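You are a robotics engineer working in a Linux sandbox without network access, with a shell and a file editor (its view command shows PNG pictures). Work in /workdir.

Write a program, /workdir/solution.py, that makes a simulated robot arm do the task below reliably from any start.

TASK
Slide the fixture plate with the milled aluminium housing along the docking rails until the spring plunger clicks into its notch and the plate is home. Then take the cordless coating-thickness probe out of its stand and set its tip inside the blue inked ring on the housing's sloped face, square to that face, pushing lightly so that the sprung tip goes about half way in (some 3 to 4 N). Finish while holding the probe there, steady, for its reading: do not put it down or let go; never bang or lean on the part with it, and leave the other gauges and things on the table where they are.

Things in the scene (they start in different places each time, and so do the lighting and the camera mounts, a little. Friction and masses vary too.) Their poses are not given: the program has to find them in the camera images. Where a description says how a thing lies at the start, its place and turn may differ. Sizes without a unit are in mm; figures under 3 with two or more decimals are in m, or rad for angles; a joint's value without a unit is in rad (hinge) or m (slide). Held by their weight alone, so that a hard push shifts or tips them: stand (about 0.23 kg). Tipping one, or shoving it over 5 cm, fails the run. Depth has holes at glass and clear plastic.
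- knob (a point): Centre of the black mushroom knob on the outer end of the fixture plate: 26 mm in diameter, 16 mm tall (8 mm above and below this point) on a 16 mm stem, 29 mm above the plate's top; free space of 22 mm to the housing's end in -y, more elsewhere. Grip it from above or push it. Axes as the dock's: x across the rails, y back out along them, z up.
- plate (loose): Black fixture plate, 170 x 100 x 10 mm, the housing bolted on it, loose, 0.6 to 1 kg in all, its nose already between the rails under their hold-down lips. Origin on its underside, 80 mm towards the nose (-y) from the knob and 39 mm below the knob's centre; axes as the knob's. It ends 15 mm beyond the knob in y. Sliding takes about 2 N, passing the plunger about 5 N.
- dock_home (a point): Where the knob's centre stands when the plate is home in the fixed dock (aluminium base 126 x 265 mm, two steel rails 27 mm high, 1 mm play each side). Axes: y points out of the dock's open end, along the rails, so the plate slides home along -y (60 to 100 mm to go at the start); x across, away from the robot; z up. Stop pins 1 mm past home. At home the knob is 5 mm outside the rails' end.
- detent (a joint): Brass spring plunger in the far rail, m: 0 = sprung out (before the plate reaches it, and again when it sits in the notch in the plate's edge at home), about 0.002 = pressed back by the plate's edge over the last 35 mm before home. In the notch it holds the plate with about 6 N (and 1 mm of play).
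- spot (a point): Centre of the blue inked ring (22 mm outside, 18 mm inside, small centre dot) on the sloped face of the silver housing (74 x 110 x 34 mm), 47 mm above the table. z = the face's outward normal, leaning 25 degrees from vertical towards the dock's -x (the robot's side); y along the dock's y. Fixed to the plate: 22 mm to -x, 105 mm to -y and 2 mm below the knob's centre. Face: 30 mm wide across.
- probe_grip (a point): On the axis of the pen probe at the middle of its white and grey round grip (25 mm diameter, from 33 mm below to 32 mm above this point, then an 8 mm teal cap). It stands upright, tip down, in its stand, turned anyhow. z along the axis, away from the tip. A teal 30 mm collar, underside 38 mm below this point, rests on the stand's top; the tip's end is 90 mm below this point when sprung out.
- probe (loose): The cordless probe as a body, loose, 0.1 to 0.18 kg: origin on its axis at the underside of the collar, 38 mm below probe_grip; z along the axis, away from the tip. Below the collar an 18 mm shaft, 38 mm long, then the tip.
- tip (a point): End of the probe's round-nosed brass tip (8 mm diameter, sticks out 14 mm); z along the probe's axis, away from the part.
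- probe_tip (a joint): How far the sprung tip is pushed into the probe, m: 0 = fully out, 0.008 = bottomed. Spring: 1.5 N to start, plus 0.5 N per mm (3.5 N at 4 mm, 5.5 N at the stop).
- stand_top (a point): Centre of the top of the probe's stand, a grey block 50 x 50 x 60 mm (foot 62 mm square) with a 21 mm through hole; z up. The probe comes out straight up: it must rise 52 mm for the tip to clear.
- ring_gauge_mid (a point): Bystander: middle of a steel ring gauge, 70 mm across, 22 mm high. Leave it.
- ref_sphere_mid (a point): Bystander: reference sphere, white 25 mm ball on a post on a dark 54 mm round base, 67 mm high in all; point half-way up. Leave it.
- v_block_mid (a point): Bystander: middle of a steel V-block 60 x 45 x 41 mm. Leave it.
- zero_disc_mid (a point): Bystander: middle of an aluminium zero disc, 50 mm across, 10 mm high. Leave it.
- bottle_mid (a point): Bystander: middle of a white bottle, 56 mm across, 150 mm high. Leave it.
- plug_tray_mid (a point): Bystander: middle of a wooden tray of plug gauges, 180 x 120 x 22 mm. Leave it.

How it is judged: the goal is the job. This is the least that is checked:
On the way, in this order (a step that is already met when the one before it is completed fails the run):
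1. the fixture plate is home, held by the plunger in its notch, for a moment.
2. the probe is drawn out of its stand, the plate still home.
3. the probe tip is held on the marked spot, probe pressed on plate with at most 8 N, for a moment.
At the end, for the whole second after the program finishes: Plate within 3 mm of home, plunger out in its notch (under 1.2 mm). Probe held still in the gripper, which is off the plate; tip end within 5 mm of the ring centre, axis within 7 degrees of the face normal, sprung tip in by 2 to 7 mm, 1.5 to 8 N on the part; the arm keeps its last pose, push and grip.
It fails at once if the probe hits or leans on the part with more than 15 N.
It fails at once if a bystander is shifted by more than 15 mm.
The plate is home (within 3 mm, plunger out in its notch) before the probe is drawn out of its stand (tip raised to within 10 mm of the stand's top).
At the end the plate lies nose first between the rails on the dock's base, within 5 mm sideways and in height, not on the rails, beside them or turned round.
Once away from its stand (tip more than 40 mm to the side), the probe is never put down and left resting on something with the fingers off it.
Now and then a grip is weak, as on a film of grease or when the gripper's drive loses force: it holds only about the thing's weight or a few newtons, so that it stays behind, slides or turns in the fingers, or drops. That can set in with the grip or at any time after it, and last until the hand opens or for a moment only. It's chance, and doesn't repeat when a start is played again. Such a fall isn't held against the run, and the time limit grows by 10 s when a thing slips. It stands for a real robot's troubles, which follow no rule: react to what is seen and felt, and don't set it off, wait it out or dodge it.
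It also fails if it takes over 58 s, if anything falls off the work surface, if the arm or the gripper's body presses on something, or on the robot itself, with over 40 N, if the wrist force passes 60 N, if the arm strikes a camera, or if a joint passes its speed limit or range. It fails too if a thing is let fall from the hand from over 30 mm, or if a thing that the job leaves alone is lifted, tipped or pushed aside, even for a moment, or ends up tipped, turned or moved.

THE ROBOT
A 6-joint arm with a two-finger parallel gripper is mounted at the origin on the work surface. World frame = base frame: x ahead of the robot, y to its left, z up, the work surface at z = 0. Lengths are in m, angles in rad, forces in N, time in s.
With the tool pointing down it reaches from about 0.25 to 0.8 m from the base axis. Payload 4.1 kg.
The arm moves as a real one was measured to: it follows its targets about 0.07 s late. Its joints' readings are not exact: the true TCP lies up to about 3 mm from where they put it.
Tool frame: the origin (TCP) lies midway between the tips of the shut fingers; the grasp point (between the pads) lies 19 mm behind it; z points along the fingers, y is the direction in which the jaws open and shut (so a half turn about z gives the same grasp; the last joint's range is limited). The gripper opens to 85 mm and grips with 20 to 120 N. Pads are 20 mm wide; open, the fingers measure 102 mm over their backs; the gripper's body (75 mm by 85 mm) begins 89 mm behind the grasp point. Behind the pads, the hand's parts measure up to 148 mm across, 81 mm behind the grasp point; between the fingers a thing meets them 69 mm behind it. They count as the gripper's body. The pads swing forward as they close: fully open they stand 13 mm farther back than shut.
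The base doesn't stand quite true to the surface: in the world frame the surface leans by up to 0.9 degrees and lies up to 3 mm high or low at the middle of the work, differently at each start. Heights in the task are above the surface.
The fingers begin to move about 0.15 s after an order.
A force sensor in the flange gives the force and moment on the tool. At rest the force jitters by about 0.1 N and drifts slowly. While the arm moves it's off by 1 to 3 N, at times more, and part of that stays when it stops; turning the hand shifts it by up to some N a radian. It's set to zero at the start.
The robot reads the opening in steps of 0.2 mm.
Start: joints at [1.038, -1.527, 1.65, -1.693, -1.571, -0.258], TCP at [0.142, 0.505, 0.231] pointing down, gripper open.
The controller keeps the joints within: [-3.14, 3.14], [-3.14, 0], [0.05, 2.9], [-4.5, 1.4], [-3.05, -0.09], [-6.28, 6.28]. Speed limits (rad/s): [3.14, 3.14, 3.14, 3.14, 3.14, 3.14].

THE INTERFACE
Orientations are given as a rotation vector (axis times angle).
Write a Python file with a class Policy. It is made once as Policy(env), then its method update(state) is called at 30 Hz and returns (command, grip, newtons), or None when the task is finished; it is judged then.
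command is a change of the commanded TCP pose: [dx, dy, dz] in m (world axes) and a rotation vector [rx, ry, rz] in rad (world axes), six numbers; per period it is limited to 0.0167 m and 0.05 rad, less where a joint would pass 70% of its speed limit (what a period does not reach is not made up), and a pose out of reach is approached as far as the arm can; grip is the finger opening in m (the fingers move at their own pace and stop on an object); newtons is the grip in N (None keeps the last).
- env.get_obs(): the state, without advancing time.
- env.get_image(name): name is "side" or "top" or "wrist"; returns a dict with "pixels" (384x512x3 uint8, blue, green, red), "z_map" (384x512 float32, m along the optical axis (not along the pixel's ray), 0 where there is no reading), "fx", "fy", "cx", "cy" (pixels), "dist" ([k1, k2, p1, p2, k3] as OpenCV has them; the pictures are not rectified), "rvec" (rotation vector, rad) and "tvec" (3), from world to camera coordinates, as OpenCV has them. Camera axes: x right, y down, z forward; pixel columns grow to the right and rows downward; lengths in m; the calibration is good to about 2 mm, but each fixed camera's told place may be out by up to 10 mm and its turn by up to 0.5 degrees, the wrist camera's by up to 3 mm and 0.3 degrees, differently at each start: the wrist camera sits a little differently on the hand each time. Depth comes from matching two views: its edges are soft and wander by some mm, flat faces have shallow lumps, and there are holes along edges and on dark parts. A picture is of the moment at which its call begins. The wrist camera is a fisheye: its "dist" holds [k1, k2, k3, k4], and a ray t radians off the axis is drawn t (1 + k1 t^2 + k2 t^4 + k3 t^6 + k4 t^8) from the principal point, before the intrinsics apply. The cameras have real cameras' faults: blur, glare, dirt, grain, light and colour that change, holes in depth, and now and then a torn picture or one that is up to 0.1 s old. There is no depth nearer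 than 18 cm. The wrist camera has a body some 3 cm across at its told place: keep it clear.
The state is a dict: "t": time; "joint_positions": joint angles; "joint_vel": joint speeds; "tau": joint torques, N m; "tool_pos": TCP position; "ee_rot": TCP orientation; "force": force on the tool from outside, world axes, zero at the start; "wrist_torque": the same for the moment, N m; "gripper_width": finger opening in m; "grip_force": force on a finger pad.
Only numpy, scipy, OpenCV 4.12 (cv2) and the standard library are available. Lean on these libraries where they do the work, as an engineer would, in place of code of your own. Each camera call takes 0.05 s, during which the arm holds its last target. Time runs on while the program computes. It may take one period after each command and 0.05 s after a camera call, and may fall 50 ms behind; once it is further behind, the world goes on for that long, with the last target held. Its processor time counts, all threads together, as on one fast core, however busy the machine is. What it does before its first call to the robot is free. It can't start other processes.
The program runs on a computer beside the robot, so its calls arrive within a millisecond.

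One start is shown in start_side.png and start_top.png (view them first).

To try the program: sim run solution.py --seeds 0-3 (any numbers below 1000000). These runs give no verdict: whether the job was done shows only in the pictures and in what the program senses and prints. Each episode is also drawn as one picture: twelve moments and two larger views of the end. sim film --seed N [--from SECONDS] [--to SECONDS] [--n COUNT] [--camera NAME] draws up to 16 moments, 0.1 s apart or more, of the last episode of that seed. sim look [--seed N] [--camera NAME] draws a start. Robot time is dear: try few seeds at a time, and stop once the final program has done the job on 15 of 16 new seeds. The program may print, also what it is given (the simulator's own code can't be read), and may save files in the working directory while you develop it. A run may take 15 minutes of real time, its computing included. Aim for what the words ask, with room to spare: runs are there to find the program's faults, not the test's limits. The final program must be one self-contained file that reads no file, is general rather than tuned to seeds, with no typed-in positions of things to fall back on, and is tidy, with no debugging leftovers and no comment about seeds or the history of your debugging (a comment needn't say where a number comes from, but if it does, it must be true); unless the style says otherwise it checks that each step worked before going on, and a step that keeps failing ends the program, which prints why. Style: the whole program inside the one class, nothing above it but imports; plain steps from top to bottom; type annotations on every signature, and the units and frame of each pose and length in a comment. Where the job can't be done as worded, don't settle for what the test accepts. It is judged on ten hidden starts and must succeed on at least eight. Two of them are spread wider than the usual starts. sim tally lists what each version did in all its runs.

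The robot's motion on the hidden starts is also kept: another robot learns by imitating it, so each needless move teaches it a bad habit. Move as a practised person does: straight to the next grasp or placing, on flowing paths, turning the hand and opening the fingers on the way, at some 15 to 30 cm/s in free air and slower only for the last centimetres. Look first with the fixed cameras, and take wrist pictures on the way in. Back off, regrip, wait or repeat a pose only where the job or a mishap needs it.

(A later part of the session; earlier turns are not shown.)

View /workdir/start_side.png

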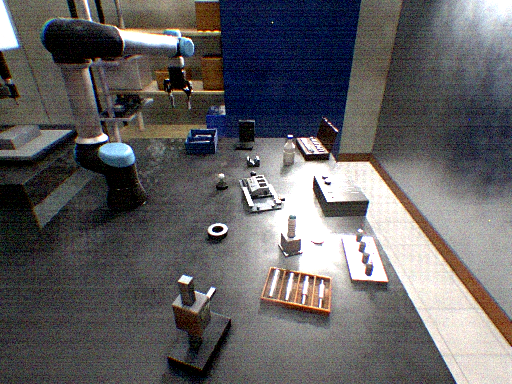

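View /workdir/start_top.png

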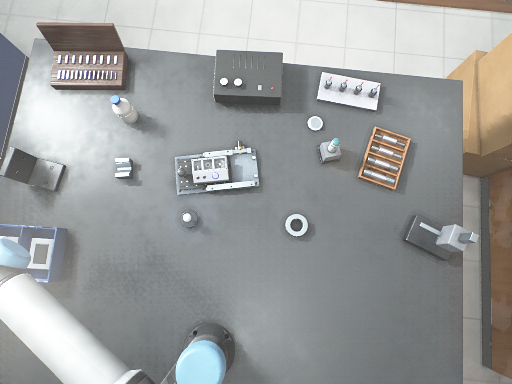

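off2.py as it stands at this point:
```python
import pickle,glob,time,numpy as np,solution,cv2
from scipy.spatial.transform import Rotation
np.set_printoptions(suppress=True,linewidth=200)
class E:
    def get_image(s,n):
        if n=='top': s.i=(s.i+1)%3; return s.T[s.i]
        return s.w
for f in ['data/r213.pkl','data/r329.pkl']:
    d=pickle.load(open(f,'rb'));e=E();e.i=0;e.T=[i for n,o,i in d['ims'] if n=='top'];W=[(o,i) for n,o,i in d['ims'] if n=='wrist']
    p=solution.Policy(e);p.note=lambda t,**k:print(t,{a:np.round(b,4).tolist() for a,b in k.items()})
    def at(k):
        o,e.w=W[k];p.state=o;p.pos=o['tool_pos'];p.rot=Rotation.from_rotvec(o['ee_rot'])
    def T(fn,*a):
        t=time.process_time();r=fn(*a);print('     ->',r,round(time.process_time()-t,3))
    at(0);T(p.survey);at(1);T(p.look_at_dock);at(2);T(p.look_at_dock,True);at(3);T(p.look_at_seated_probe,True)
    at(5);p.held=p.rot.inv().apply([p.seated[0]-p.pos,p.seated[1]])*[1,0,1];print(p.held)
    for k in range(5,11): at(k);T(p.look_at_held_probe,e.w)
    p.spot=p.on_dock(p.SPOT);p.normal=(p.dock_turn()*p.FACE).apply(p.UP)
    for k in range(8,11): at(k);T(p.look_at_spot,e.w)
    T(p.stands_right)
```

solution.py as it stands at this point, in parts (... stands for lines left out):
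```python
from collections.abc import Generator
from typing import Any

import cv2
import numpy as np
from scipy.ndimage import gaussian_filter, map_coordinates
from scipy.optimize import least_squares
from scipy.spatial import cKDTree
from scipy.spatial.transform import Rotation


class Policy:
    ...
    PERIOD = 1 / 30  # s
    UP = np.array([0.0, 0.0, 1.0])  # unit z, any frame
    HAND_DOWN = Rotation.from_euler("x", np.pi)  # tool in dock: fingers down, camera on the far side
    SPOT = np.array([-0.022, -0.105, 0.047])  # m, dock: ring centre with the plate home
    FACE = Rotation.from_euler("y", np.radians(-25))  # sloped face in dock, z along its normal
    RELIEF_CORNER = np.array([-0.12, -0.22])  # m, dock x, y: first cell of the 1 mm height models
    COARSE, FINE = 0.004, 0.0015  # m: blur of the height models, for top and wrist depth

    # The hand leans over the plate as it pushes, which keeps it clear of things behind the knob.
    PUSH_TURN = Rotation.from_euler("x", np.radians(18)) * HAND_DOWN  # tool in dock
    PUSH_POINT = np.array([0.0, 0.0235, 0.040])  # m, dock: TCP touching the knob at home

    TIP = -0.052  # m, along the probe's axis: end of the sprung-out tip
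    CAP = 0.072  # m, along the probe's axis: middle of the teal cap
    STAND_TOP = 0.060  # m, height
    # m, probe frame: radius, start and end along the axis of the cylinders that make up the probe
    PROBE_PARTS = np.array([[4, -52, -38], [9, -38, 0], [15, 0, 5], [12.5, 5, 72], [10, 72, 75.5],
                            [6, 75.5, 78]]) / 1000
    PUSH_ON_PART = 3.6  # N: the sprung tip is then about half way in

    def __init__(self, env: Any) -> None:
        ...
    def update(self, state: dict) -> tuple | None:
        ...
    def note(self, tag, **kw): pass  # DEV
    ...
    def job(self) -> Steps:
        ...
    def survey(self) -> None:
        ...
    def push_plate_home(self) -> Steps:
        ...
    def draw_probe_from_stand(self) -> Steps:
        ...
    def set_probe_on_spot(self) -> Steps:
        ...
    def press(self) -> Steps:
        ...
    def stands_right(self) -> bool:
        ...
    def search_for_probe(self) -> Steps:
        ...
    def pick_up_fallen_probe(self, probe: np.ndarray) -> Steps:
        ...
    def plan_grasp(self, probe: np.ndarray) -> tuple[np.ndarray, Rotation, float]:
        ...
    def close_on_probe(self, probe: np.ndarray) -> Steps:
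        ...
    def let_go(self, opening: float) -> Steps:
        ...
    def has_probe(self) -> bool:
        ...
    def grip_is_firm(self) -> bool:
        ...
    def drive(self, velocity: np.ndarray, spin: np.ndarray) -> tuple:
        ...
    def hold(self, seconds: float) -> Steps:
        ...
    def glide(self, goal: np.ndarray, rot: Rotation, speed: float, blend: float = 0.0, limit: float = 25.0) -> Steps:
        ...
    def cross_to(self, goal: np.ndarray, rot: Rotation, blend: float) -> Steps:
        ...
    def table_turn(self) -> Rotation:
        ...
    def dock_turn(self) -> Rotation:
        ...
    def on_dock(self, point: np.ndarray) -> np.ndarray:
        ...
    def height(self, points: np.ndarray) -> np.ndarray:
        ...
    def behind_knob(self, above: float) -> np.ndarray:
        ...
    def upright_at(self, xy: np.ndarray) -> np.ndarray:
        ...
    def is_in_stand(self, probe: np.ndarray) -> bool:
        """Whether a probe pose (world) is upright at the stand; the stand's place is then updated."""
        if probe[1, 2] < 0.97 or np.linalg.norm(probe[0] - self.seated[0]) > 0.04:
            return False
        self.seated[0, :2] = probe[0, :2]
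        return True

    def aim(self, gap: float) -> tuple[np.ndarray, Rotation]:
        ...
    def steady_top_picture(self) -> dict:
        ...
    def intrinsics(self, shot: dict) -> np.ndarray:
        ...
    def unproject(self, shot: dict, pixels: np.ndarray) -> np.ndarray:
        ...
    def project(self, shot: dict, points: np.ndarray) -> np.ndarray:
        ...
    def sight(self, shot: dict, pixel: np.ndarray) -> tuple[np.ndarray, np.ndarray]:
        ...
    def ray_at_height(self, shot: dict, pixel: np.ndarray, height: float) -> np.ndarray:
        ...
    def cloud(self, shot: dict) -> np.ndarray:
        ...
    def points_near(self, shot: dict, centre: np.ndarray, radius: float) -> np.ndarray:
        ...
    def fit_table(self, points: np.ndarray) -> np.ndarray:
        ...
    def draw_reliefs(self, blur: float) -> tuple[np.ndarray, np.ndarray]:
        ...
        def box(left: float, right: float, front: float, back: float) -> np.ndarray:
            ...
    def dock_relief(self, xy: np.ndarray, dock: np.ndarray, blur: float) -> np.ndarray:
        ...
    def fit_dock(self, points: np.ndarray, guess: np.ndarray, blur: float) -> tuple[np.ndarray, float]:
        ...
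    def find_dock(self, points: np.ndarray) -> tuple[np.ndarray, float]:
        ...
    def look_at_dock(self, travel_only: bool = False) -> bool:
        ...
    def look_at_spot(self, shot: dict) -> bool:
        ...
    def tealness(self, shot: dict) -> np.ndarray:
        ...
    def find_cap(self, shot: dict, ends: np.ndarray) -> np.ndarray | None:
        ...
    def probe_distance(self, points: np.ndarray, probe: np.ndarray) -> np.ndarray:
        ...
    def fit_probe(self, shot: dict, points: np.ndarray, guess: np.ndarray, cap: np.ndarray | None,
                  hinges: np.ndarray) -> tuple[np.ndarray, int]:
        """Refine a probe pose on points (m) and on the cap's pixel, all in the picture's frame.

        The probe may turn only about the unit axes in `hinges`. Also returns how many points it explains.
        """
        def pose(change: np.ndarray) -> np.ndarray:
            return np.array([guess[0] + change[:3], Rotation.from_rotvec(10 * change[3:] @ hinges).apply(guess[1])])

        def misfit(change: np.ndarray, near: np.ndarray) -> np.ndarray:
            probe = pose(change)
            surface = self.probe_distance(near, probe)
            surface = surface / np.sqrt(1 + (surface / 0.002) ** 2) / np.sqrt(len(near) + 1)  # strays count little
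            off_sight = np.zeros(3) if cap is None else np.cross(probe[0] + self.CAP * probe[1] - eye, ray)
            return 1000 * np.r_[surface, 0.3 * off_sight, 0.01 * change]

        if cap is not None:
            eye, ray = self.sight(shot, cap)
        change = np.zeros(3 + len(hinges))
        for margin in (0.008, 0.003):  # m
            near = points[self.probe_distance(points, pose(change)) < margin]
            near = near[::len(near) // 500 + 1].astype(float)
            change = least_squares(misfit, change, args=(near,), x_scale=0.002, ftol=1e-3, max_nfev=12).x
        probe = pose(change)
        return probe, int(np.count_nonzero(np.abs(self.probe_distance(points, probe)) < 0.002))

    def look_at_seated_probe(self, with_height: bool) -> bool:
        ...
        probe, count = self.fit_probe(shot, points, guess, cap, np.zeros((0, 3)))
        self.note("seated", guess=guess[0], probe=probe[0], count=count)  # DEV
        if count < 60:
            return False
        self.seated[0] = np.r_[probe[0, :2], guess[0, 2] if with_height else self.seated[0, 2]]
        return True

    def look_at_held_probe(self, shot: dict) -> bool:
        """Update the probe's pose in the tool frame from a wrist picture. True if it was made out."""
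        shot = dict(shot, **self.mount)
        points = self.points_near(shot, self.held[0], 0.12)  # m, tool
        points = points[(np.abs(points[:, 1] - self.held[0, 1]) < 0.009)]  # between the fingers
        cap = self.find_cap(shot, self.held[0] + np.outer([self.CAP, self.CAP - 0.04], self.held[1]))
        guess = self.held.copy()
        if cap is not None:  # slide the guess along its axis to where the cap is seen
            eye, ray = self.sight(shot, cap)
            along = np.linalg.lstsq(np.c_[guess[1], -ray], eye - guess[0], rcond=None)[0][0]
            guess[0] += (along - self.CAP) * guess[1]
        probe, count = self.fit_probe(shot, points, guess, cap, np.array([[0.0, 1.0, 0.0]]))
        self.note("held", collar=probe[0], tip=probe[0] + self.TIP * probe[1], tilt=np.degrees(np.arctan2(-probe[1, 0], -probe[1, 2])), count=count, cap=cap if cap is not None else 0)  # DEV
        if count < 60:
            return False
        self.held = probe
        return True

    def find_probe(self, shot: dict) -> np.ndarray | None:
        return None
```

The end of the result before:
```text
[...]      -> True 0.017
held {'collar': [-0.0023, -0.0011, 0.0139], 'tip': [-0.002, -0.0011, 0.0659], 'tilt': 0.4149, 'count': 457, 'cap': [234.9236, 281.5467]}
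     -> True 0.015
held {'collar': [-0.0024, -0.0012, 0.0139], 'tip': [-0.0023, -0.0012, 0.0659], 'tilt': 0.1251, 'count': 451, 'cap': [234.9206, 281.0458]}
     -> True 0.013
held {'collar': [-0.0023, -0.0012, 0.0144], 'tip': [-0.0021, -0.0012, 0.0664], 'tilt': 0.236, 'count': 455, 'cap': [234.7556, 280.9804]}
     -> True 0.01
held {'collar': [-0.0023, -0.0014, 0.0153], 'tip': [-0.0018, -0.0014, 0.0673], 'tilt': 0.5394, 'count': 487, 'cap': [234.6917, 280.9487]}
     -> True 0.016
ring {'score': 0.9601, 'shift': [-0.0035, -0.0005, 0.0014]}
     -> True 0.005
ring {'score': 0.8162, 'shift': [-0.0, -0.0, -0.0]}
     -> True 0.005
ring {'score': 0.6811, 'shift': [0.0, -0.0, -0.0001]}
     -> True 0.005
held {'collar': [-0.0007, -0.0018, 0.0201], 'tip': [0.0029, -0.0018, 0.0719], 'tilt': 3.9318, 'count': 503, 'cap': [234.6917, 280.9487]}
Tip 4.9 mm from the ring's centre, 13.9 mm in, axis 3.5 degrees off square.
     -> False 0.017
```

```bash
cd /workdir; python3 -c "import matplotlib" ; cat >> off2.py <<'E'
out=[]
for k in (5,6,7,8,10):
    at(k);P=p.cloud(dict(e.w,**p.mount)).reshape(-1,3);P=P[(abs(P[:,1]+.0012)<.004)&(abs(P[:,0])<.03)&(P[:,2]<.075)]
    g=np.full((900,360,3),255,np.uint8)
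    f=lambda x,z:(int((x+.015)*8000),int((z+.03)*8000))
    for r,a,b in p.PROBE_PARTS: cv2.rectangle(g,f(-.0025-r,.012-a),f(-.0025+r,.012-b),(0,0,255))
    for q in P: cv2.circle(g,f(q[0],q[2]),2,(0,0,0),-1)
    out.append(g)
cv2.imwrite('pics/a.png',np.hstack(out))
E
python3 off2.py >/dev/null
```

View /workdir/pics/a.png

```text
Traceback (most recent call last):
  File "<string>", line 1, in <module>
    import matplotlib
ModuleNotFoundError: No module named 'matplotlib'
```

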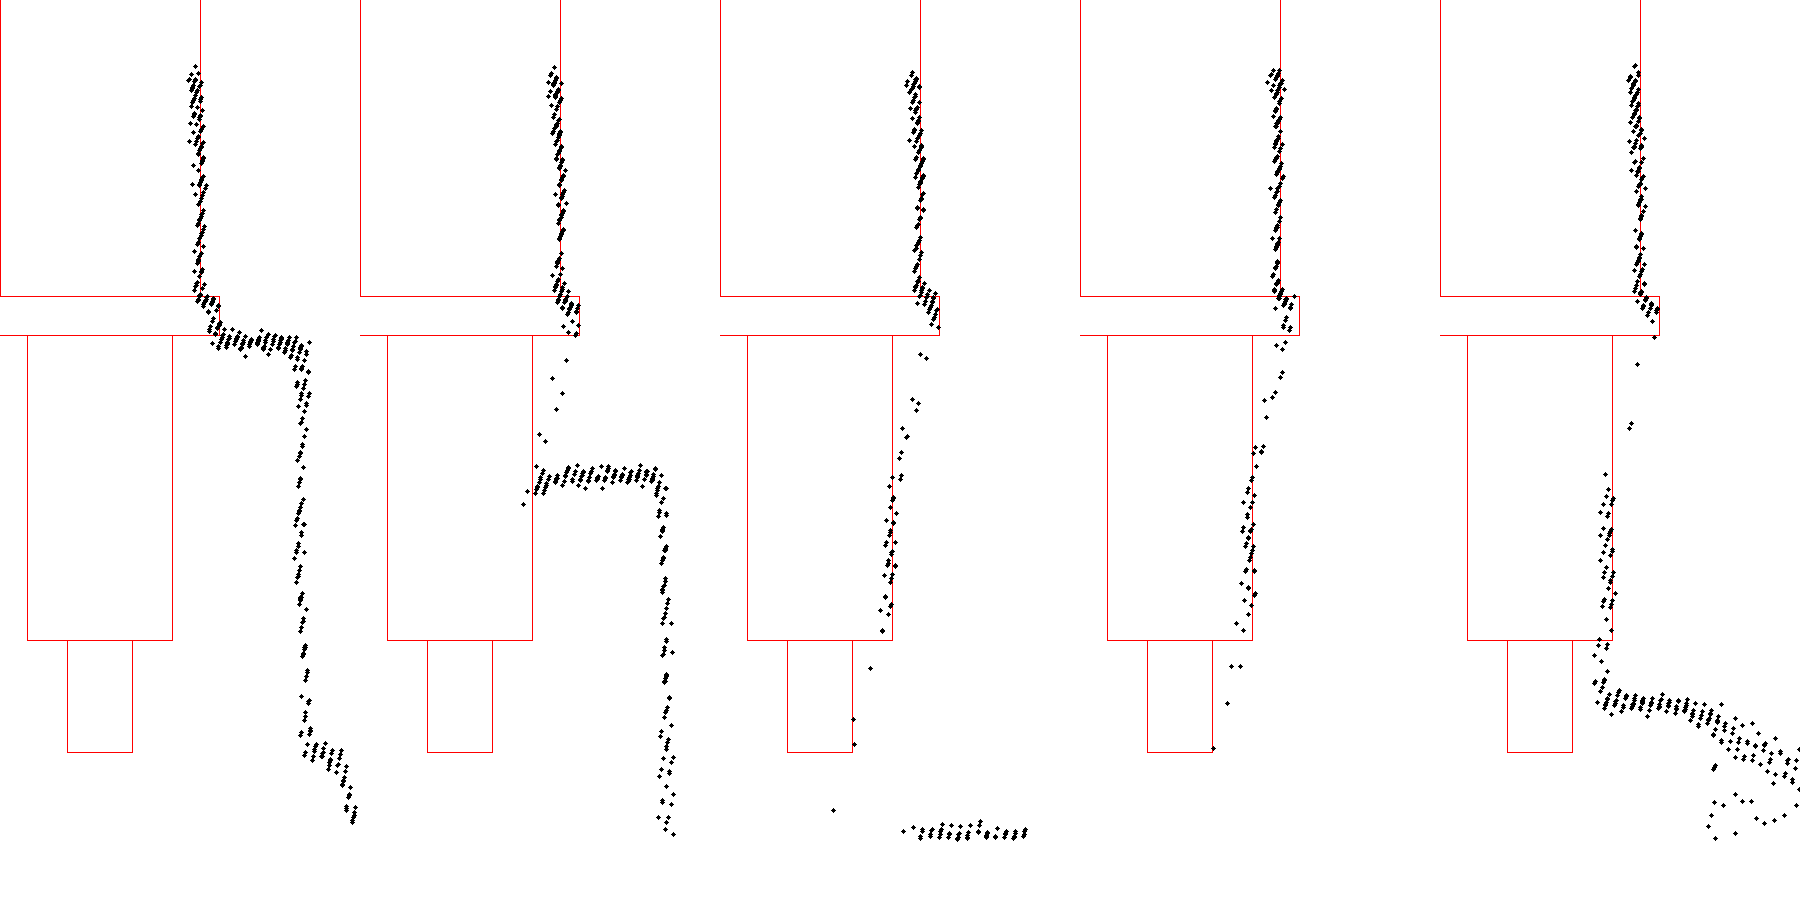

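```bash
cd /workdir; python3 - <<'E'
s=open('solution.py').read()
i=s.index("    def look_at_held_probe")
s=s[:i]+'''    def look_at_held_probe(self, shot: dict) -> bool:
        """Update the probe's pose in the tool frame from a wrist picture. True if it was made out."""
        shot = dict(shot, **self.mount)
        column = int(self.project(shot, np.zeros(3))[0])
        points = np.ascontiguousarray(self.cloud(shot)[:, column - 40:column + 40])  # m, tool
        normals = np.cross(cv2.Sobel(points, -1, 1, 0), cv2.Sobel(points, -1, 0, 1))
        end_on = np.abs(normals @ self.held[1]) > 0.75 * np.linalg.norm(normals, axis=-1)  # the stand, the part
        between_fingers = np.abs(points[..., 1] - self.held[0, 1]) < 0.009
        points = points[between_fingers & ~end_on & (np.linalg.norm(points - self.held[0], axis=-1) < 0.11)]

        # Between flat pads the probe can only slide along its axis or turn about the jaws' axis.
        cap = self.find_cap(shot, self.held[0] + np.outer([self.CAP, self.CAP - 0.04], self.held[1]))
        pivot = self.held[0] + self.held[1] * ((-0.015 * self.UP - self.held[0]) @ self.held[1])  # m, tool
        guesses = []
        for turn in Rotation.from_euler("y", np.radians(sorted(range(-45, 46, 3), key=abs))):
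            guess = np.array([pivot + turn.apply(self.held[0] - pivot), turn.apply(self.held[1])])
            if cap is not None:
                eye, ray = self.sight(shot, cap)
                along = np.linalg.lstsq(np.c_[guess[1], -ray], eye - guess[0], rcond=None)[0][0]  # m
                guess[0] += np.clip(along - self.CAP, -0.06, 0.06) * guess[1]
            guesses.append((np.exp(-(self.probe_distance(points[::2], guess) / 0.002) ** 2).sum(), guess))
        guess = max(guesses, key=lambda scored: scored[0])[1]
        probe, count = self.fit_probe(shot, points, guess, cap, np.array([[0.0, 1.0, 0.0]]))
        self.note("held", collar=probe[0], tip=probe[0] + self.TIP * probe[1], tilt=np.degrees(np.arctan2(-probe[1, 0], -probe[1, 2])), count=count, cap=cap if cap is not None else 0)  # DEV
        if count < 60:
            return False
        self.held = probe
        return True

    def find_probe(self, shot: dict) -> np.ndarray | None:
        """Search a wrist picture for the probe, however it lies. Returns its pose in world, if seen."""
        points = self.cloud(shot)  # m, world
        usable = (shot["z_map"] > 0.21) & (np.abs(self.height(points) - 0.07) < 0.09)  # not the fingers
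        self.scene = points[usable]  # m, world
        raised = usable & (self.height(points) > 0.008)
        tealness = self.tealness(shot)
        teal = cv2.GaussianBlur(tealness, (0, 0), 1.5) * raised
        rows, columns = np.nonzero((teal == cv2.dilate(teal, np.ones((15, 15)))) & (teal > 0.035))
        if len(rows) == 0:
            return None
        tree = cKDTree(points[raised])

        # Each teal patch is tried as the cap, with the probe pointing every way from it.
        headings, slopes = np.radians(np.mgrid[0:360:4, -24:91:6]).reshape(2, -1)
        all_axes = np.c_[np.cos(headings) * np.cos(slopes), np.sin(headings) * np.cos(slopes), np.sin(slopes)]
        along, radius = np.array([[-30, -15, 14, 30, 46, 60], [9, 9, 12.5, 12.5, 12.5, 12.5]]) / 1000  # m
        best = (0.45, None)
        for index in np.argsort(-teal[rows, columns])[:5]:
            _, ray = self.sight(shot, np.array([columns[index], rows[index]], float))
            cap = points[rows[index], columns[index]] + 0.008 * ray  # m, world
            axes = all_axes[self.height(cap + (self.TIP - self.CAP) * all_axes) > -0.005]
            side = np.cross(axes, ray)
            side /= np.linalg.norm(side, axis=1, keepdims=True)
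            skin = np.array([np.cos(a) * np.cross(axes, side) + np.sin(a) * side for a in (-0.7, 0.0, 0.7)])
            samples = cap + (along - self.CAP)[:, None, None, None] * axes + radius[:, None, None, None] * skin
            distance = tree.query(samples, distance_upper_bound=0.01)[0]  # m from the surfaces seen
            collar = self.project(shot, cap + (0.003 - self.CAP) * axes + 0.014 * skin[1])[:, ::-1].T
            score = (np.exp(-(distance / 0.004) ** 2).mean(axis=(0, 1))
                     + np.minimum(2 * map_coordinates(tealness, collar, order=1), 0.2))
            if score.max() > best[0]:
                axis = axes[np.argmax(score)]
                best = (score.max(), np.array([cap - self.CAP * axis, axis]))
        if best[1] is None:
            return None
        near = points[raised & (np.linalg.norm(points - best[1][0], axis=-1) < 0.1)]
        probe, count = self.fit_probe(shot, near, best[1], None, null_space(best[1][1:]).T)
        self.note("found", score=best[0], guess=best[1].ravel(), probe=probe.ravel(), count=count)  # DEV
        return probe if count > 60 else None
'''
s=s.replace("from scipy.ndimage","from scipy.linalg import null_space\nfrom scipy.ndimage")
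s=s.replace("for margin in (0.008, 0.003)","for margin in (0.005, 0.0025)").replace("CAP = 0.072","CAP = 0.071")
open('solution.py','w').write(s)
s=open('off2.py').read()
s=s[:s.index('out=[]')]+"    for k in (3,7): at(k);T(p.find_probe,e.w)\n"
open('off2.py','w').write(s)
E
export OMP_NUM_THREADS=1 OPENBLAS_NUM_THREADS=1; python3 off2.py
```

```text
survey {'dock': [0.6524, 0.1138, -0.0706, 0.0908], 'fit': 0.8017, 'teal': 0.2239, 'cap': [0.4576, -0.3759, 0.1367]}
     -> None 0.146
dock {'dock': [0.6573, 0.1188, -0.051, 0.0862], 'share': 0.93, 'h': 0.0067}
     -> True 0.031
dock {'dock': [0.6557, 0.1182, -0.0533, -0.0004], 'share': 0.892, 'h': 0.0059}
     -> True 0.028
seated {'guess': [0.4597, -0.372, 0.0678], 'probe': [0.4591, -0.3728, 0.0683], 'count': 546}
     -> True 0.017
[[-0.0038315   0.          0.01207736]
 [ 0.00833187 -0.         -0.99995432]]
held {'collar': [-0.0034, 0.0013, 0.0142], 'tip': [-0.0035, 0.0013, 0.0662], 'tilt': -0.0788, 'count': 407, 'cap': [239.6023, 281.261]}
     -> True 0.017
held {'collar': [-0.0039, 0.0013, 0.0297], 'tip': [-0.0047, 0.0013, 0.0817], 'tilt': -0.8725, 'count': 502, 'cap': [240.8324, 269.1337]}
     -> True 0.016
held {'collar': [-0.0044, -0.0003, 0.0723], 'tip': [-0.0053, -0.0003, 0.1243], 'tilt': -1.0051, 'count': 445, 'cap': [240.1245, 244.3446]}
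     -> True 0.016
held {'collar': [0.0141, -0.001, 0.0699], 'tip': [0.0235, -0.001, 0.1211], 'tilt': 10.3733, 'count': 56, 'cap': 0}
     -> False 0.012
held {'collar': [0.0182, 0.0001, 0.0657], 'tip': [0.03, 0.0001, 0.1163], 'tilt': 13.1402, 'count': 125, 'cap': 0}
     -> True 0.015
held {'collar': [0.0354, -0.0002, 0.0603], 'tip': [0.0585, -0.0002, 0.1069], 'tilt': 26.3803, 'count': 263, 'cap': 0}
     -> True 0.013
ring {'score': 0.9142, 'shift': [-0.0045, -0.001, 0.0025]}
     -> True 0.006
ring {'score': 0.9543, 'shift': [0.0, 0.0, -0.0002]}
     -> True 0.005
ring {'score': 0.8498, 'shift': [-0.0, -0.0, -0.0002]}
     -> True 0.005
held {'collar': [0.0359, -0.001, 0.0608], 'tip': [0.0595, -0.001, 0.1072], 'tilt': 26.9864, 'count': 312, 'cap': 0}
Tip 62.1 mm from the ring's centre, 61.3 mm in, axis 27.3 degrees off square.
     -> False 0.015
found {'score': 0.5952, 'guess': [0.467, -0.3663, 0.0681, -0.1836, -0.0976, 0.9781], 'probe': [0.4692, -0.3652, 0.0687, -0.1593, -0.1243, 0.9794], 'count': 675}
     -> [[ 0.46917717 -0.36518469  0.06866833]
 [-0.15933059 -0.12426923  0.97937272]] 0.081
     -> None 0.035
survey {'dock': [0.6197, 0.1777, -0.1374, 0.0959], 'fit': 0.7637, 'teal': 0.236, 'cap': [0.4621, -0.3528, 0.1282]}
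     -> None 0.141
dock {'dock': [0.6234, 0.1806, -0.1252, 0.0957], 'share': 0.9209, 'h': 0.0086}
     -> True 0.027
dock {'dock': [0.6219, 0.1815, -0.1282, -0.0015], 'share': 0.882, 'h': 0.0079}
     -> True 0.035
seated {'guess': [0.4626, -0.3485, 0.0605], 'probe': [0.4636, -0.3485, 0.0611], 'count': 608}
     -> True 0.014
[[-0.00280925 -0.          0.01236805]
 [-0.01137512  0.         -0.99984675]]
held {'collar': [-0.0024, -0.0011, 0.0129], 'tip': [-0.0021, -0.0011, 0.0649], 'tilt': 0.4303, 'count': 390, 'cap': [234.7536, 281.7279]}
     -> True 0.016
held {'collar': [-0.0014, -0.0015, 0.0151], 'tip': [0.0008, -0.0015, 0.0671], 'tilt': 2.4394, 'count': 404, 'cap': [234.7138, 281.6984]}
     -> True 0.016
held {'collar': [-0.0025, -0.0011, 0.0127], 'tip': [-0.0023, -0.0011, 0.0647], 'tilt': 0.2227, 'count': 447, 'cap': [234.9236, 281.5467]}
     -> True 0.014
held {'collar': [-0.0024, -0.0012, 0.0136], 'tip': [-0.0022, -0.0012, 0.0656], 'tilt': 0.2316, 'count': 454, 'cap': [234.9206, 281.0458]}
     -> True 0.016
held {'collar': [-0.0024, -0.0012, 0.0135], 'tip': [-0.0022, -0.0012, 0.0654], 'tilt': 0.2039, 'count': 453, 'cap': [234.7556, 280.9804]}
     -> True 0.014
held {'collar': [-0.0024, -0.0013, 0.0136], 'tip': [-0.0022, -0.0013, 0.0656], 'tilt': 0.2156, 'count': 474, 'cap': [234.6917, 280.9487]}
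     -> True 0.015
ring {'score': 0.9601, 'shift': [-0.0035, -0.0005, 0.0014]}
     -> True 0.005
ring {'score': 0.8162, 'shift': [-0.0, -0.0, -0.0]}
     -> True 0.005
ring {'score': 0.6811, 'shift': [0.0, -0.0, -0.0001]}
     -> True 0.005
held {'collar': [-0.0024, -0.0014, 0.0136], 'tip': [-0.0022, -0.0014, 0.0656], 'tilt': 0.2703, 'count': 473, 'cap': [234.6917, 280.9487]}
Tip 1.6 mm from the ring's centre, 7.5 mm in, axis 1.1 degrees off square.
     -> True 0.014
found {'score': 0.599, 'guess': [0.4742, -0.3598, 0.0628, -0.25, 0.1816, 0.9511], 'probe': [0.474, -0.3597, 0.0638, -0.2126, 0.1761, 0.9612], 'count': 568}
     -> [[ 0.4740235  -0.35972023  0.06381658]
 [-0.21256147  0.17607493  0.96115308]] 0.064
found {'score': 0.6347, 'guess': [-0.3921, -1.2589, 0.0308, -0.4813, -0.4648, 0.7431], 'probe': [-0.3924, -1.2591, 0.0323, -0.4849, -0.4562, 0.7461], 'count': 40}
     -> None 0.058
```

```bash
cd /workdir; python3 - <<'E'
s=open('solution.py').read()
s=s.replace('''        """Whether a probe pose (world) is upright at the stand; the stand's place is then updated."""
        if probe[1, 2] < 0.97 or np.linalg.norm(probe[0] - self.seated[0]) > 0.04:
            return False
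        self.seated[0, :2] = probe[0, :2]
        return True
''','''        """Whether a probe pose (world) has its cap where it is when the probe sits in the stand."""
        offset = [1, self.CAP] @ (probe - self.seated)  # m, world
        return np.linalg.norm(offset[:2]) < 0.03 and abs(offset[2]) < 0.02
''')
s=s.replace('''        self.scene = points[usable]''','''        usable &= np.hypot(points[..., 0], points[..., 1]) < 0.95
        self.scene = points[usable]''')
s=s.replace("CAP = 0.071","CAP = 0.070")
open('solution.py','w').write(s)
E
rm data/r*.pkl.bak 2>/dev/null; mkdir -p old; mv data/r*.pkl old/; cat solution.py harness.py > dev.py; sim run dev.py --seeds 6-9
```

```text
seed 6: ran (10.64 s, 0.12 s of it while the program computed)
  peaks (forces smoothed over 0.04 s; joint_speed as a share of its limit): {'wrist_N': 13.72, 'joint_speed': 0.21}
  printed:
    Traceback (most recent call last):
      File "/workdir/dev.py", line 808, in update
        try: r=super().update(s)
               ~~~~~~~~~~~~~~^^^
      File "/workdir/dev.py", line 61, in update
        return next(self.steps, None)
      File "/workdir/dev.py", line 84, in job
        taken = yield from self.draw_probe_from_stand()
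                ^^^^^^^^^^^^^^^^^^^^^^^^^^^^^^^^^^^^^^^
      File "/workdir/dev.py", line 176, in draw_probe_from_stand
        self.note("lift", slid=slid, seen=seen, firm=self.grip_is_firm())  # DEV
        ~~~~~~~~~^^^^^^^^^^^^^^^^^^^^^^^^^^^^^^^^^^^^^^^^^^^^^^^^^^^^^^^^
      File "/workdir/dev.py", line 805, in note
        if len(tag)>1: print(f"{self.state['t']:.2f} {tag}",*[f"{k}={np.round(v,4)}" for k,v in kw.items()])
                                                                     ~~~~~~~~^^^^^
    numpy._core._exceptions._UFuncOutputCastingError: Cannot cast ufunc 'multiply' output from dtype('float64') to dtype('bool') with casting rule 'same_kind'
    0.00 survey dock=[ 0.6523  0.114  -0.0674  0.0906] fit=0.7963 teal=0.2269 cap=[ 0.4577 -0.3761  0.1356]
    2.42 dock dock=[ 0.6576  0.1196 -0.0514  0.0855] share=0.9251 h=0.0067
    2.91 dock dock=[ 0.6573  0.1193 -0.0547  0.0851] share=0.8983 h=0.006
    4.99 pushed left=-0.004 force=12.0022
    5.33 dock dock=[ 6.557e-01  1.177e-01 -5.620e-02  1.000e-04] share=0.8823 h=0.0058
    7.44 seated guess=[ 0.4616 -0.3705  0.0677] probe=[ 0.4595 -0.3722  0.0674] count=475
    7.69 seated guess=[ 0.4594 -0.372   0.0676] probe=[ 0.4589 -0.3725  0.0682] count=630
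    8.94 held collar=[0.0001 0.0006 0.0131] tip=[-0.0005  0.0006  0.0651] tilt=-0.5955 count=384 cap=[237.2743 276.2287]
    9.29 held collar=[0.0002 0.0011 0.0127] tip=[-0.0001  0.0011  0.0647] tilt=-0.3238 count=420 cap=[238.7042 276.514 ]
    Traceback (most recent call last):
      File "/workdir/dev.py", line 808, in update
        try: r=super().update(s)
               ~~~~~~~~~~~~~~^^^
      File "/workdir/dev.py", line 61, in update
        return next(self.steps, None)
      File "/workdir/dev.py", line 84, in job
        taken = yield from self.draw_probe_from_stand()
                ^^^^^^^^^^^^^^^^^^^^^^^^^^^^^^^^^^^^^^^
      File "/workdir/dev.py", line 176, in draw_probe_from_stand
        self.note("lift", slid=slid, seen=seen, firm=self.grip_is_firm())  # DEV
        ~~~~~~~~~^^^^^^^^^^^^^^^^^^^^^^^^^^^^^^^^^^^^^^^^^^^^^^^^^^^^^^^^
      File "/workdir/dev.py", line 805, in note
        if len(tag)>1: print(f"{self.state['t']:.2f} {tag}",*[f"{k}={np.round(v,4)}" for k,v in kw.items()])
                                                                     ~~~~~~~~^^^^^
    numpy._core._exceptions._UFuncOutputCastingError: Cannot cast ufunc 'multiply' output from dtype('float64') to dtype('bool') with casting rule 'same_kind'
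    
    data/r261.pkl slow [(0.0, 0.2)]
seed 7: ran (10.57 s, 0.12 s of it while the program computed)
  peaks (forces smoothed over 0.04 s; joint_speed as a share of its limit): {'wrist_N': 13.11, 'joint_speed': 0.2}
  printed:
    Traceback (most recent call last):
      File "/workdir/dev.py", line 808, in update
        try: r=super().update(s)
               ~~~~~~~~~~~~~~^^^
      File "/workdir/dev.py", line 61, in update
        return next(self.steps, None)
      File "/workdir/dev.py", line 84, in job
        taken = yield from self.draw_probe_from_stand()
                ^^^^^^^^^^^^^^^^^^^^^^^^^^^^^^^^^^^^^^^
      File "/workdir/dev.py", line 176, in draw_probe_from_stand
        self.note("lift", slid=slid, seen=seen, firm=self.grip_is_firm())  # DEV
        ~~~~~~~~~^^^^^^^^^^^^^^^^^^^^^^^^^^^^^^^^^^^^^^^^^^^^^^^^^^^^^^^^
      File "/workdir/dev.py", line 805, in note
        if len(tag)>1: print(f"{self.state['t']:.2f} {tag}",*[f"{k}={np.round(v,4)}" for k,v in kw.items()])
                                                                     ~~~~~~~~^^^^^
    numpy._core._exceptions._UFuncOutputCastingError: Cannot cast ufunc 'multiply' output from dtype('float64') to dtype('bool') with casting rule 'same_kind'
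    0.00 survey dock=[ 0.6199  0.1777 -0.1401  0.0947] fit=0.7474 teal=0.2339 cap=[ 0.4623 -0.353   0.1272]
    2.25 dock dock=[ 0.6234  0.1815 -0.1263  0.0949] share=0.9226 h=0.0086
    2.70 dock dock=[ 0.6235  0.1815 -0.127   0.0946] share=0.8934 h=0.0083
    4.88 pushed left=-0.0044 force=12.6095
    5.22 dock dock=[ 0.622   0.1814 -0.1326 -0.0013] share=0.8877 h=0.008
    7.40 seated guess=[ 0.464  -0.3502  0.0606] probe=[ 0.4646 -0.349   0.0611] count=571
    7.65 seated guess=[ 0.4623 -0.3485  0.0603] probe=[ 0.4633 -0.3485  0.0611] count=642
    8.87 held collar=[ 0.0011 -0.0013  0.0147] tip=[ 0.0024 -0.0013  0.0667] tilt=1.3479 count=403 cap=[234.4798 276.3708]
    9.22 held collar=[ 0.0006 -0.0011  0.0141] tip=[ 0.0011 -0.0011  0.0661] tilt=0.486 count=412 cap=[234.4479 276.3019]
    Traceback (most recent call last):
      File "/workdir/dev.py", line 808, in update
        try: r=super().update(s)
               ~~~~~~~~~~~~~~^^^
      File "/workdir/dev.py", line 61, in update
        return next(self.steps, None)
      File "/workdir/dev.py", line 84, in job
        taken = yield from self.draw_probe_from_stand()
                ^^^^^^^^^^^^^^^^^^^^^^^^^^^^^^^^^^^^^^^
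      File "/workdir/dev.py", line 176, in draw_probe_from_stand
        self.note("lift", slid=slid, seen=seen, firm=self.grip_is_firm())  # DEV
        ~~~~~~~~~^^^^^^^^^^^^^^^^^^^^^^^^^^^^^^^^^^^^^^^^^^^^^^^^^^^^^^^^
      File "/workdir/dev.py", line 805, in note
        if len(tag)>1: print(f"{self.state['t']:.2f} {tag}",*[f"{k}={np.round(v,4)}" for k,v in kw.items()])
                                                                     ~~~~~~~~^^^^^
    numpy._core._exceptions._UFuncOutputCastingError: Cannot cast ufunc 'multiply' output from dtype('float64') to dtype('bool') with casting rule 'same_kind'
    
    data/r261.pkl slow [(0.0, 0.19)]
seed 8: ran (9.53 s, 0.12 s of it while the program computed)
  peaks (forces smoothed over 0.04 s; joint_speed as a share of its limit): {'wrist_N': 11.98, 'joint_speed': 0.23}
  printed:
    Traceback (most recent call last):
      File "/workdir/dev.py", line 808, in update
        try: r=super().update(s)
               ~~~~~~~~~~~~~~^^^
      File "/workdir/dev.py", line 61, in update
        return next(self.steps, None)
      File "/workdir/dev.py", line 84, in job
        taken = yield from self.draw_probe_from_stand()
                ^^^^^^^^^^^^^^^^^^^^^^^^^^^^^^^^^^^^^^^
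      File "/workdir/dev.py", line 176, in draw_probe_from_stand
        self.note("lift", slid=slid, seen=seen, firm=self.grip_is_firm())  # DEV
        ~~~~~~~~~^^^^^^^^^^^^^^^^^^^^^^^^^^^^^^^^^^^^^^^^^^^^^^^^^^^^^^^^
      File "/workdir/dev.py", line 805, in note
        if len(tag)>1: print(f"{self.state['t']:.2f} {tag}",*[f"{k}={np.round(v,4)}" for k,v in kw.items()])
                                                                     ~~~~~~~~^^^^^
    numpy._core._exceptions._UFuncOutputCastingError: Cannot cast ufunc 'multiply' output from dtype('float64') to dtype('bool') with casting rule 'same_kind'
    0.00 survey dock=[0.5683 0.0387 0.1358 0.074 ] fit=0.85 teal=0.2268 cap=[ 0.422  -0.2305  0.1377]
    2.32 dock dock=[0.5681 0.0439 0.1511 0.0771] share=0.9029 h=-0.0006
    2.73 dock dock=[0.5681 0.0446 0.1471 0.0766] share=0.8777 h=-0.0005
    4.68 pushed left=-0.0029 force=11.201
    4.98 dock dock=[ 5.672e-01  4.510e-02  1.405e-01 -3.000e-04] share=0.8837 h=-0.0007
    6.30 seated guess=[ 0.4192 -0.2222  0.0597] probe=[ 0.4213 -0.2238  0.064 ] count=186
    6.62 seated guess=[ 0.4203 -0.2255  0.0595] probe=[ 0.4213 -0.2257  0.0608] count=716
    7.83 held collar=[ 0.0008 -0.0012  0.0124] tip=[ 0.0016 -0.0012  0.0644] tilt=0.8685 count=364 cap=[233.7238 278.222 ]
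    8.18 held collar=[ 0.0006 -0.0013  0.0119] tip=[ 0.0013 -0.0013  0.0638] tilt=0.7262 count=375 cap=[233.5833 278.322 ]
    Traceback (most recent call last):
      File "/workdir/dev.py", line 808, in update
        try: r=super().update(s)
               ~~~~~~~~~~~~~~^^^
      File "/workdir/dev.py", line 61, in update
        return next(self.steps, None)
      File "/workdir/dev.py", line 84, in job
        taken = yield from self.draw_probe_from_stand()
                ^^^^^^^^^^^^^^^^^^^^^^^^^^^^^^^^^^^^^^^
      File "/workdir/dev.py", line 176, in draw_probe_from_stand
        self.note("lift", slid=slid, seen=seen, firm=self.grip_is_firm())  # DEV
        ~~~~~~~~~^^^^^^^^^^^^^^^^^^^^^^^^^^^^^^^^^^^^^^^^^^^^^^^^^^^^^^^^
      File "/workdir/dev.py", line 805, in note
        if len(tag)>1: print(f"{self.state['t']:.2f} {tag}",*[f"{k}={np.round(v,4)}" for k,v in kw.items()])
                                                                     ~~~~~~~~^^^^^
    numpy._core._exceptions._UFuncOutputCastingError: Cannot cast ufunc 'multiply' output from dtype('float64') to dtype('bool') with casting rule 'same_kind'
    
    data/r261.pkl slow [(0.0, 0.19)]
seed 9: ran (9.64 s, 0.12 s of it while the program computed)
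  peaks (forces smoothed over 0.04 s; joint_speed as a share of its limit): {'wrist_N': 10.96, 'joint_speed': 0.22}
  printed:
    Traceback (most recent call last):
      File "/workdir/dev.py", line 808, in update
        try: r=super().update(s)
               ~~~~~~~~~~~~~~^^^
      File "/workdir/dev.py", line 61, in update
        return next(self.steps, None)
      File "/workdir/dev.py", line 84, in job
        taken = yield from self.draw_probe_from_stand()
                ^^^^^^^^^^^^^^^^^^^^^^^^^^^^^^^^^^^^^^^
      File "/workdir/dev.py", line 176, in draw_probe_from_stand
        self.note("lift", slid=slid, seen=seen, firm=self.grip_is_firm())  # DEV
        ~~~~~~~~~^^^^^^^^^^^^^^^^^^^^^^^^^^^^^^^^^^^^^^^^^^^^^^^^^^^^^^^^
      File "/workdir/dev.py", line 805, in note
        if len(tag)>1: print(f"{self.state['t']:.2f} {tag}",*[f"{k}={np.round(v,4)}" for k,v in kw.items()])
                                                                     ~~~~~~~~^^^^^
    numpy._core._exceptions._UFuncOutputCastingError: Cannot cast ufunc 'multiply' output from dtype('float64') to dtype('bool') with casting rule 'same_kind'
    0.00 survey dock=[ 0.6471 -0.0084  0.1223  0.0952] fit=0.778 teal=0.1419 cap=[0.4721 0.219  0.1273]
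    2.59 dock dock=[ 0.6389 -0.0149  0.1467  0.0976] share=0.9069 h=0.0008
    3.04 dock dock=[ 0.6384 -0.0152  0.1449  0.0976] share=0.8814 h=0.0003
    5.09 pushed left=-0.0015 force=10.3244
    5.39 dock dock=[ 6.365e-01 -1.490e-02  1.433e-01  1.000e-04] share=0.8857 h=-0.0003
    6.44 seated guess=[0.4618 0.2156 0.0605] probe=[0.462  0.2155 0.0606] count=638
    6.72 seated guess=[0.4623 0.2171 0.0608] probe=[0.4621 0.2165 0.0614] count=733
    7.94 held collar=[-0.0006  0.0013  0.0135] tip=[-0.001   0.0013  0.0655] tilt=-0.4709 count=366 cap=[238.718  276.4109]
    8.29 held collar=[-0.0002  0.0011  0.0137] tip=[0.     0.0011 0.0657] tilt=0.2759 count=428 cap=[238.5532 277.0223]
    Traceback (most recent call last):
      File "/workdir/dev.py", line 808, in update
        try: r=super().update(s)
               ~~~~~~~~~~~~~~^^^
      File "/workdir/dev.py", line 61, in update
        return next(self.steps, None)
      File "/workdir/dev.py", line 84, in job
        taken = yield from self.draw_probe_from_stand()
                ^^^^^^^^^^^^^^^^^^^^^^^^^^^^^^^^^^^^^^^
      File "/workdir/dev.py", line 176, in draw_probe_from_stand
        self.note("lift", slid=slid, seen=seen, firm=self.grip_is_firm())  # DEV
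        ~~~~~~~~~^^^^^^^^^^^^^^^^^^^^^^^^^^^^^^^^^^^^^^^^^^^^^^^^^^^^^^^^
      File "/workdir/dev.py", line 805, in note
        if len(tag)>1: print(f"{self.state['t']:.2f} {tag}",*[f"{k}={np.round(v,4)}" for k,v in kw.items()])
                                                                     ~~~~~~~~^^^^^
    numpy._core._exceptions._UFuncOutputCastingError: Cannot cast ufunc 'multiply' output from dtype('float64') to dtype('bool') with casting rule 'same_kind'
    
    data/r260.pkl slow [(0.0, 0.2)]
seed 6 drawn, picture: /workdir/pics/film_14_6.png
seed 7 drawn, picture: /workdir/pics/film_14_7.png
seed 8 drawn, picture: /workdir/pics/film_14_8.png
seed 9 drawn, picture: /workdir/pics/film_14_9.png
4 run
```

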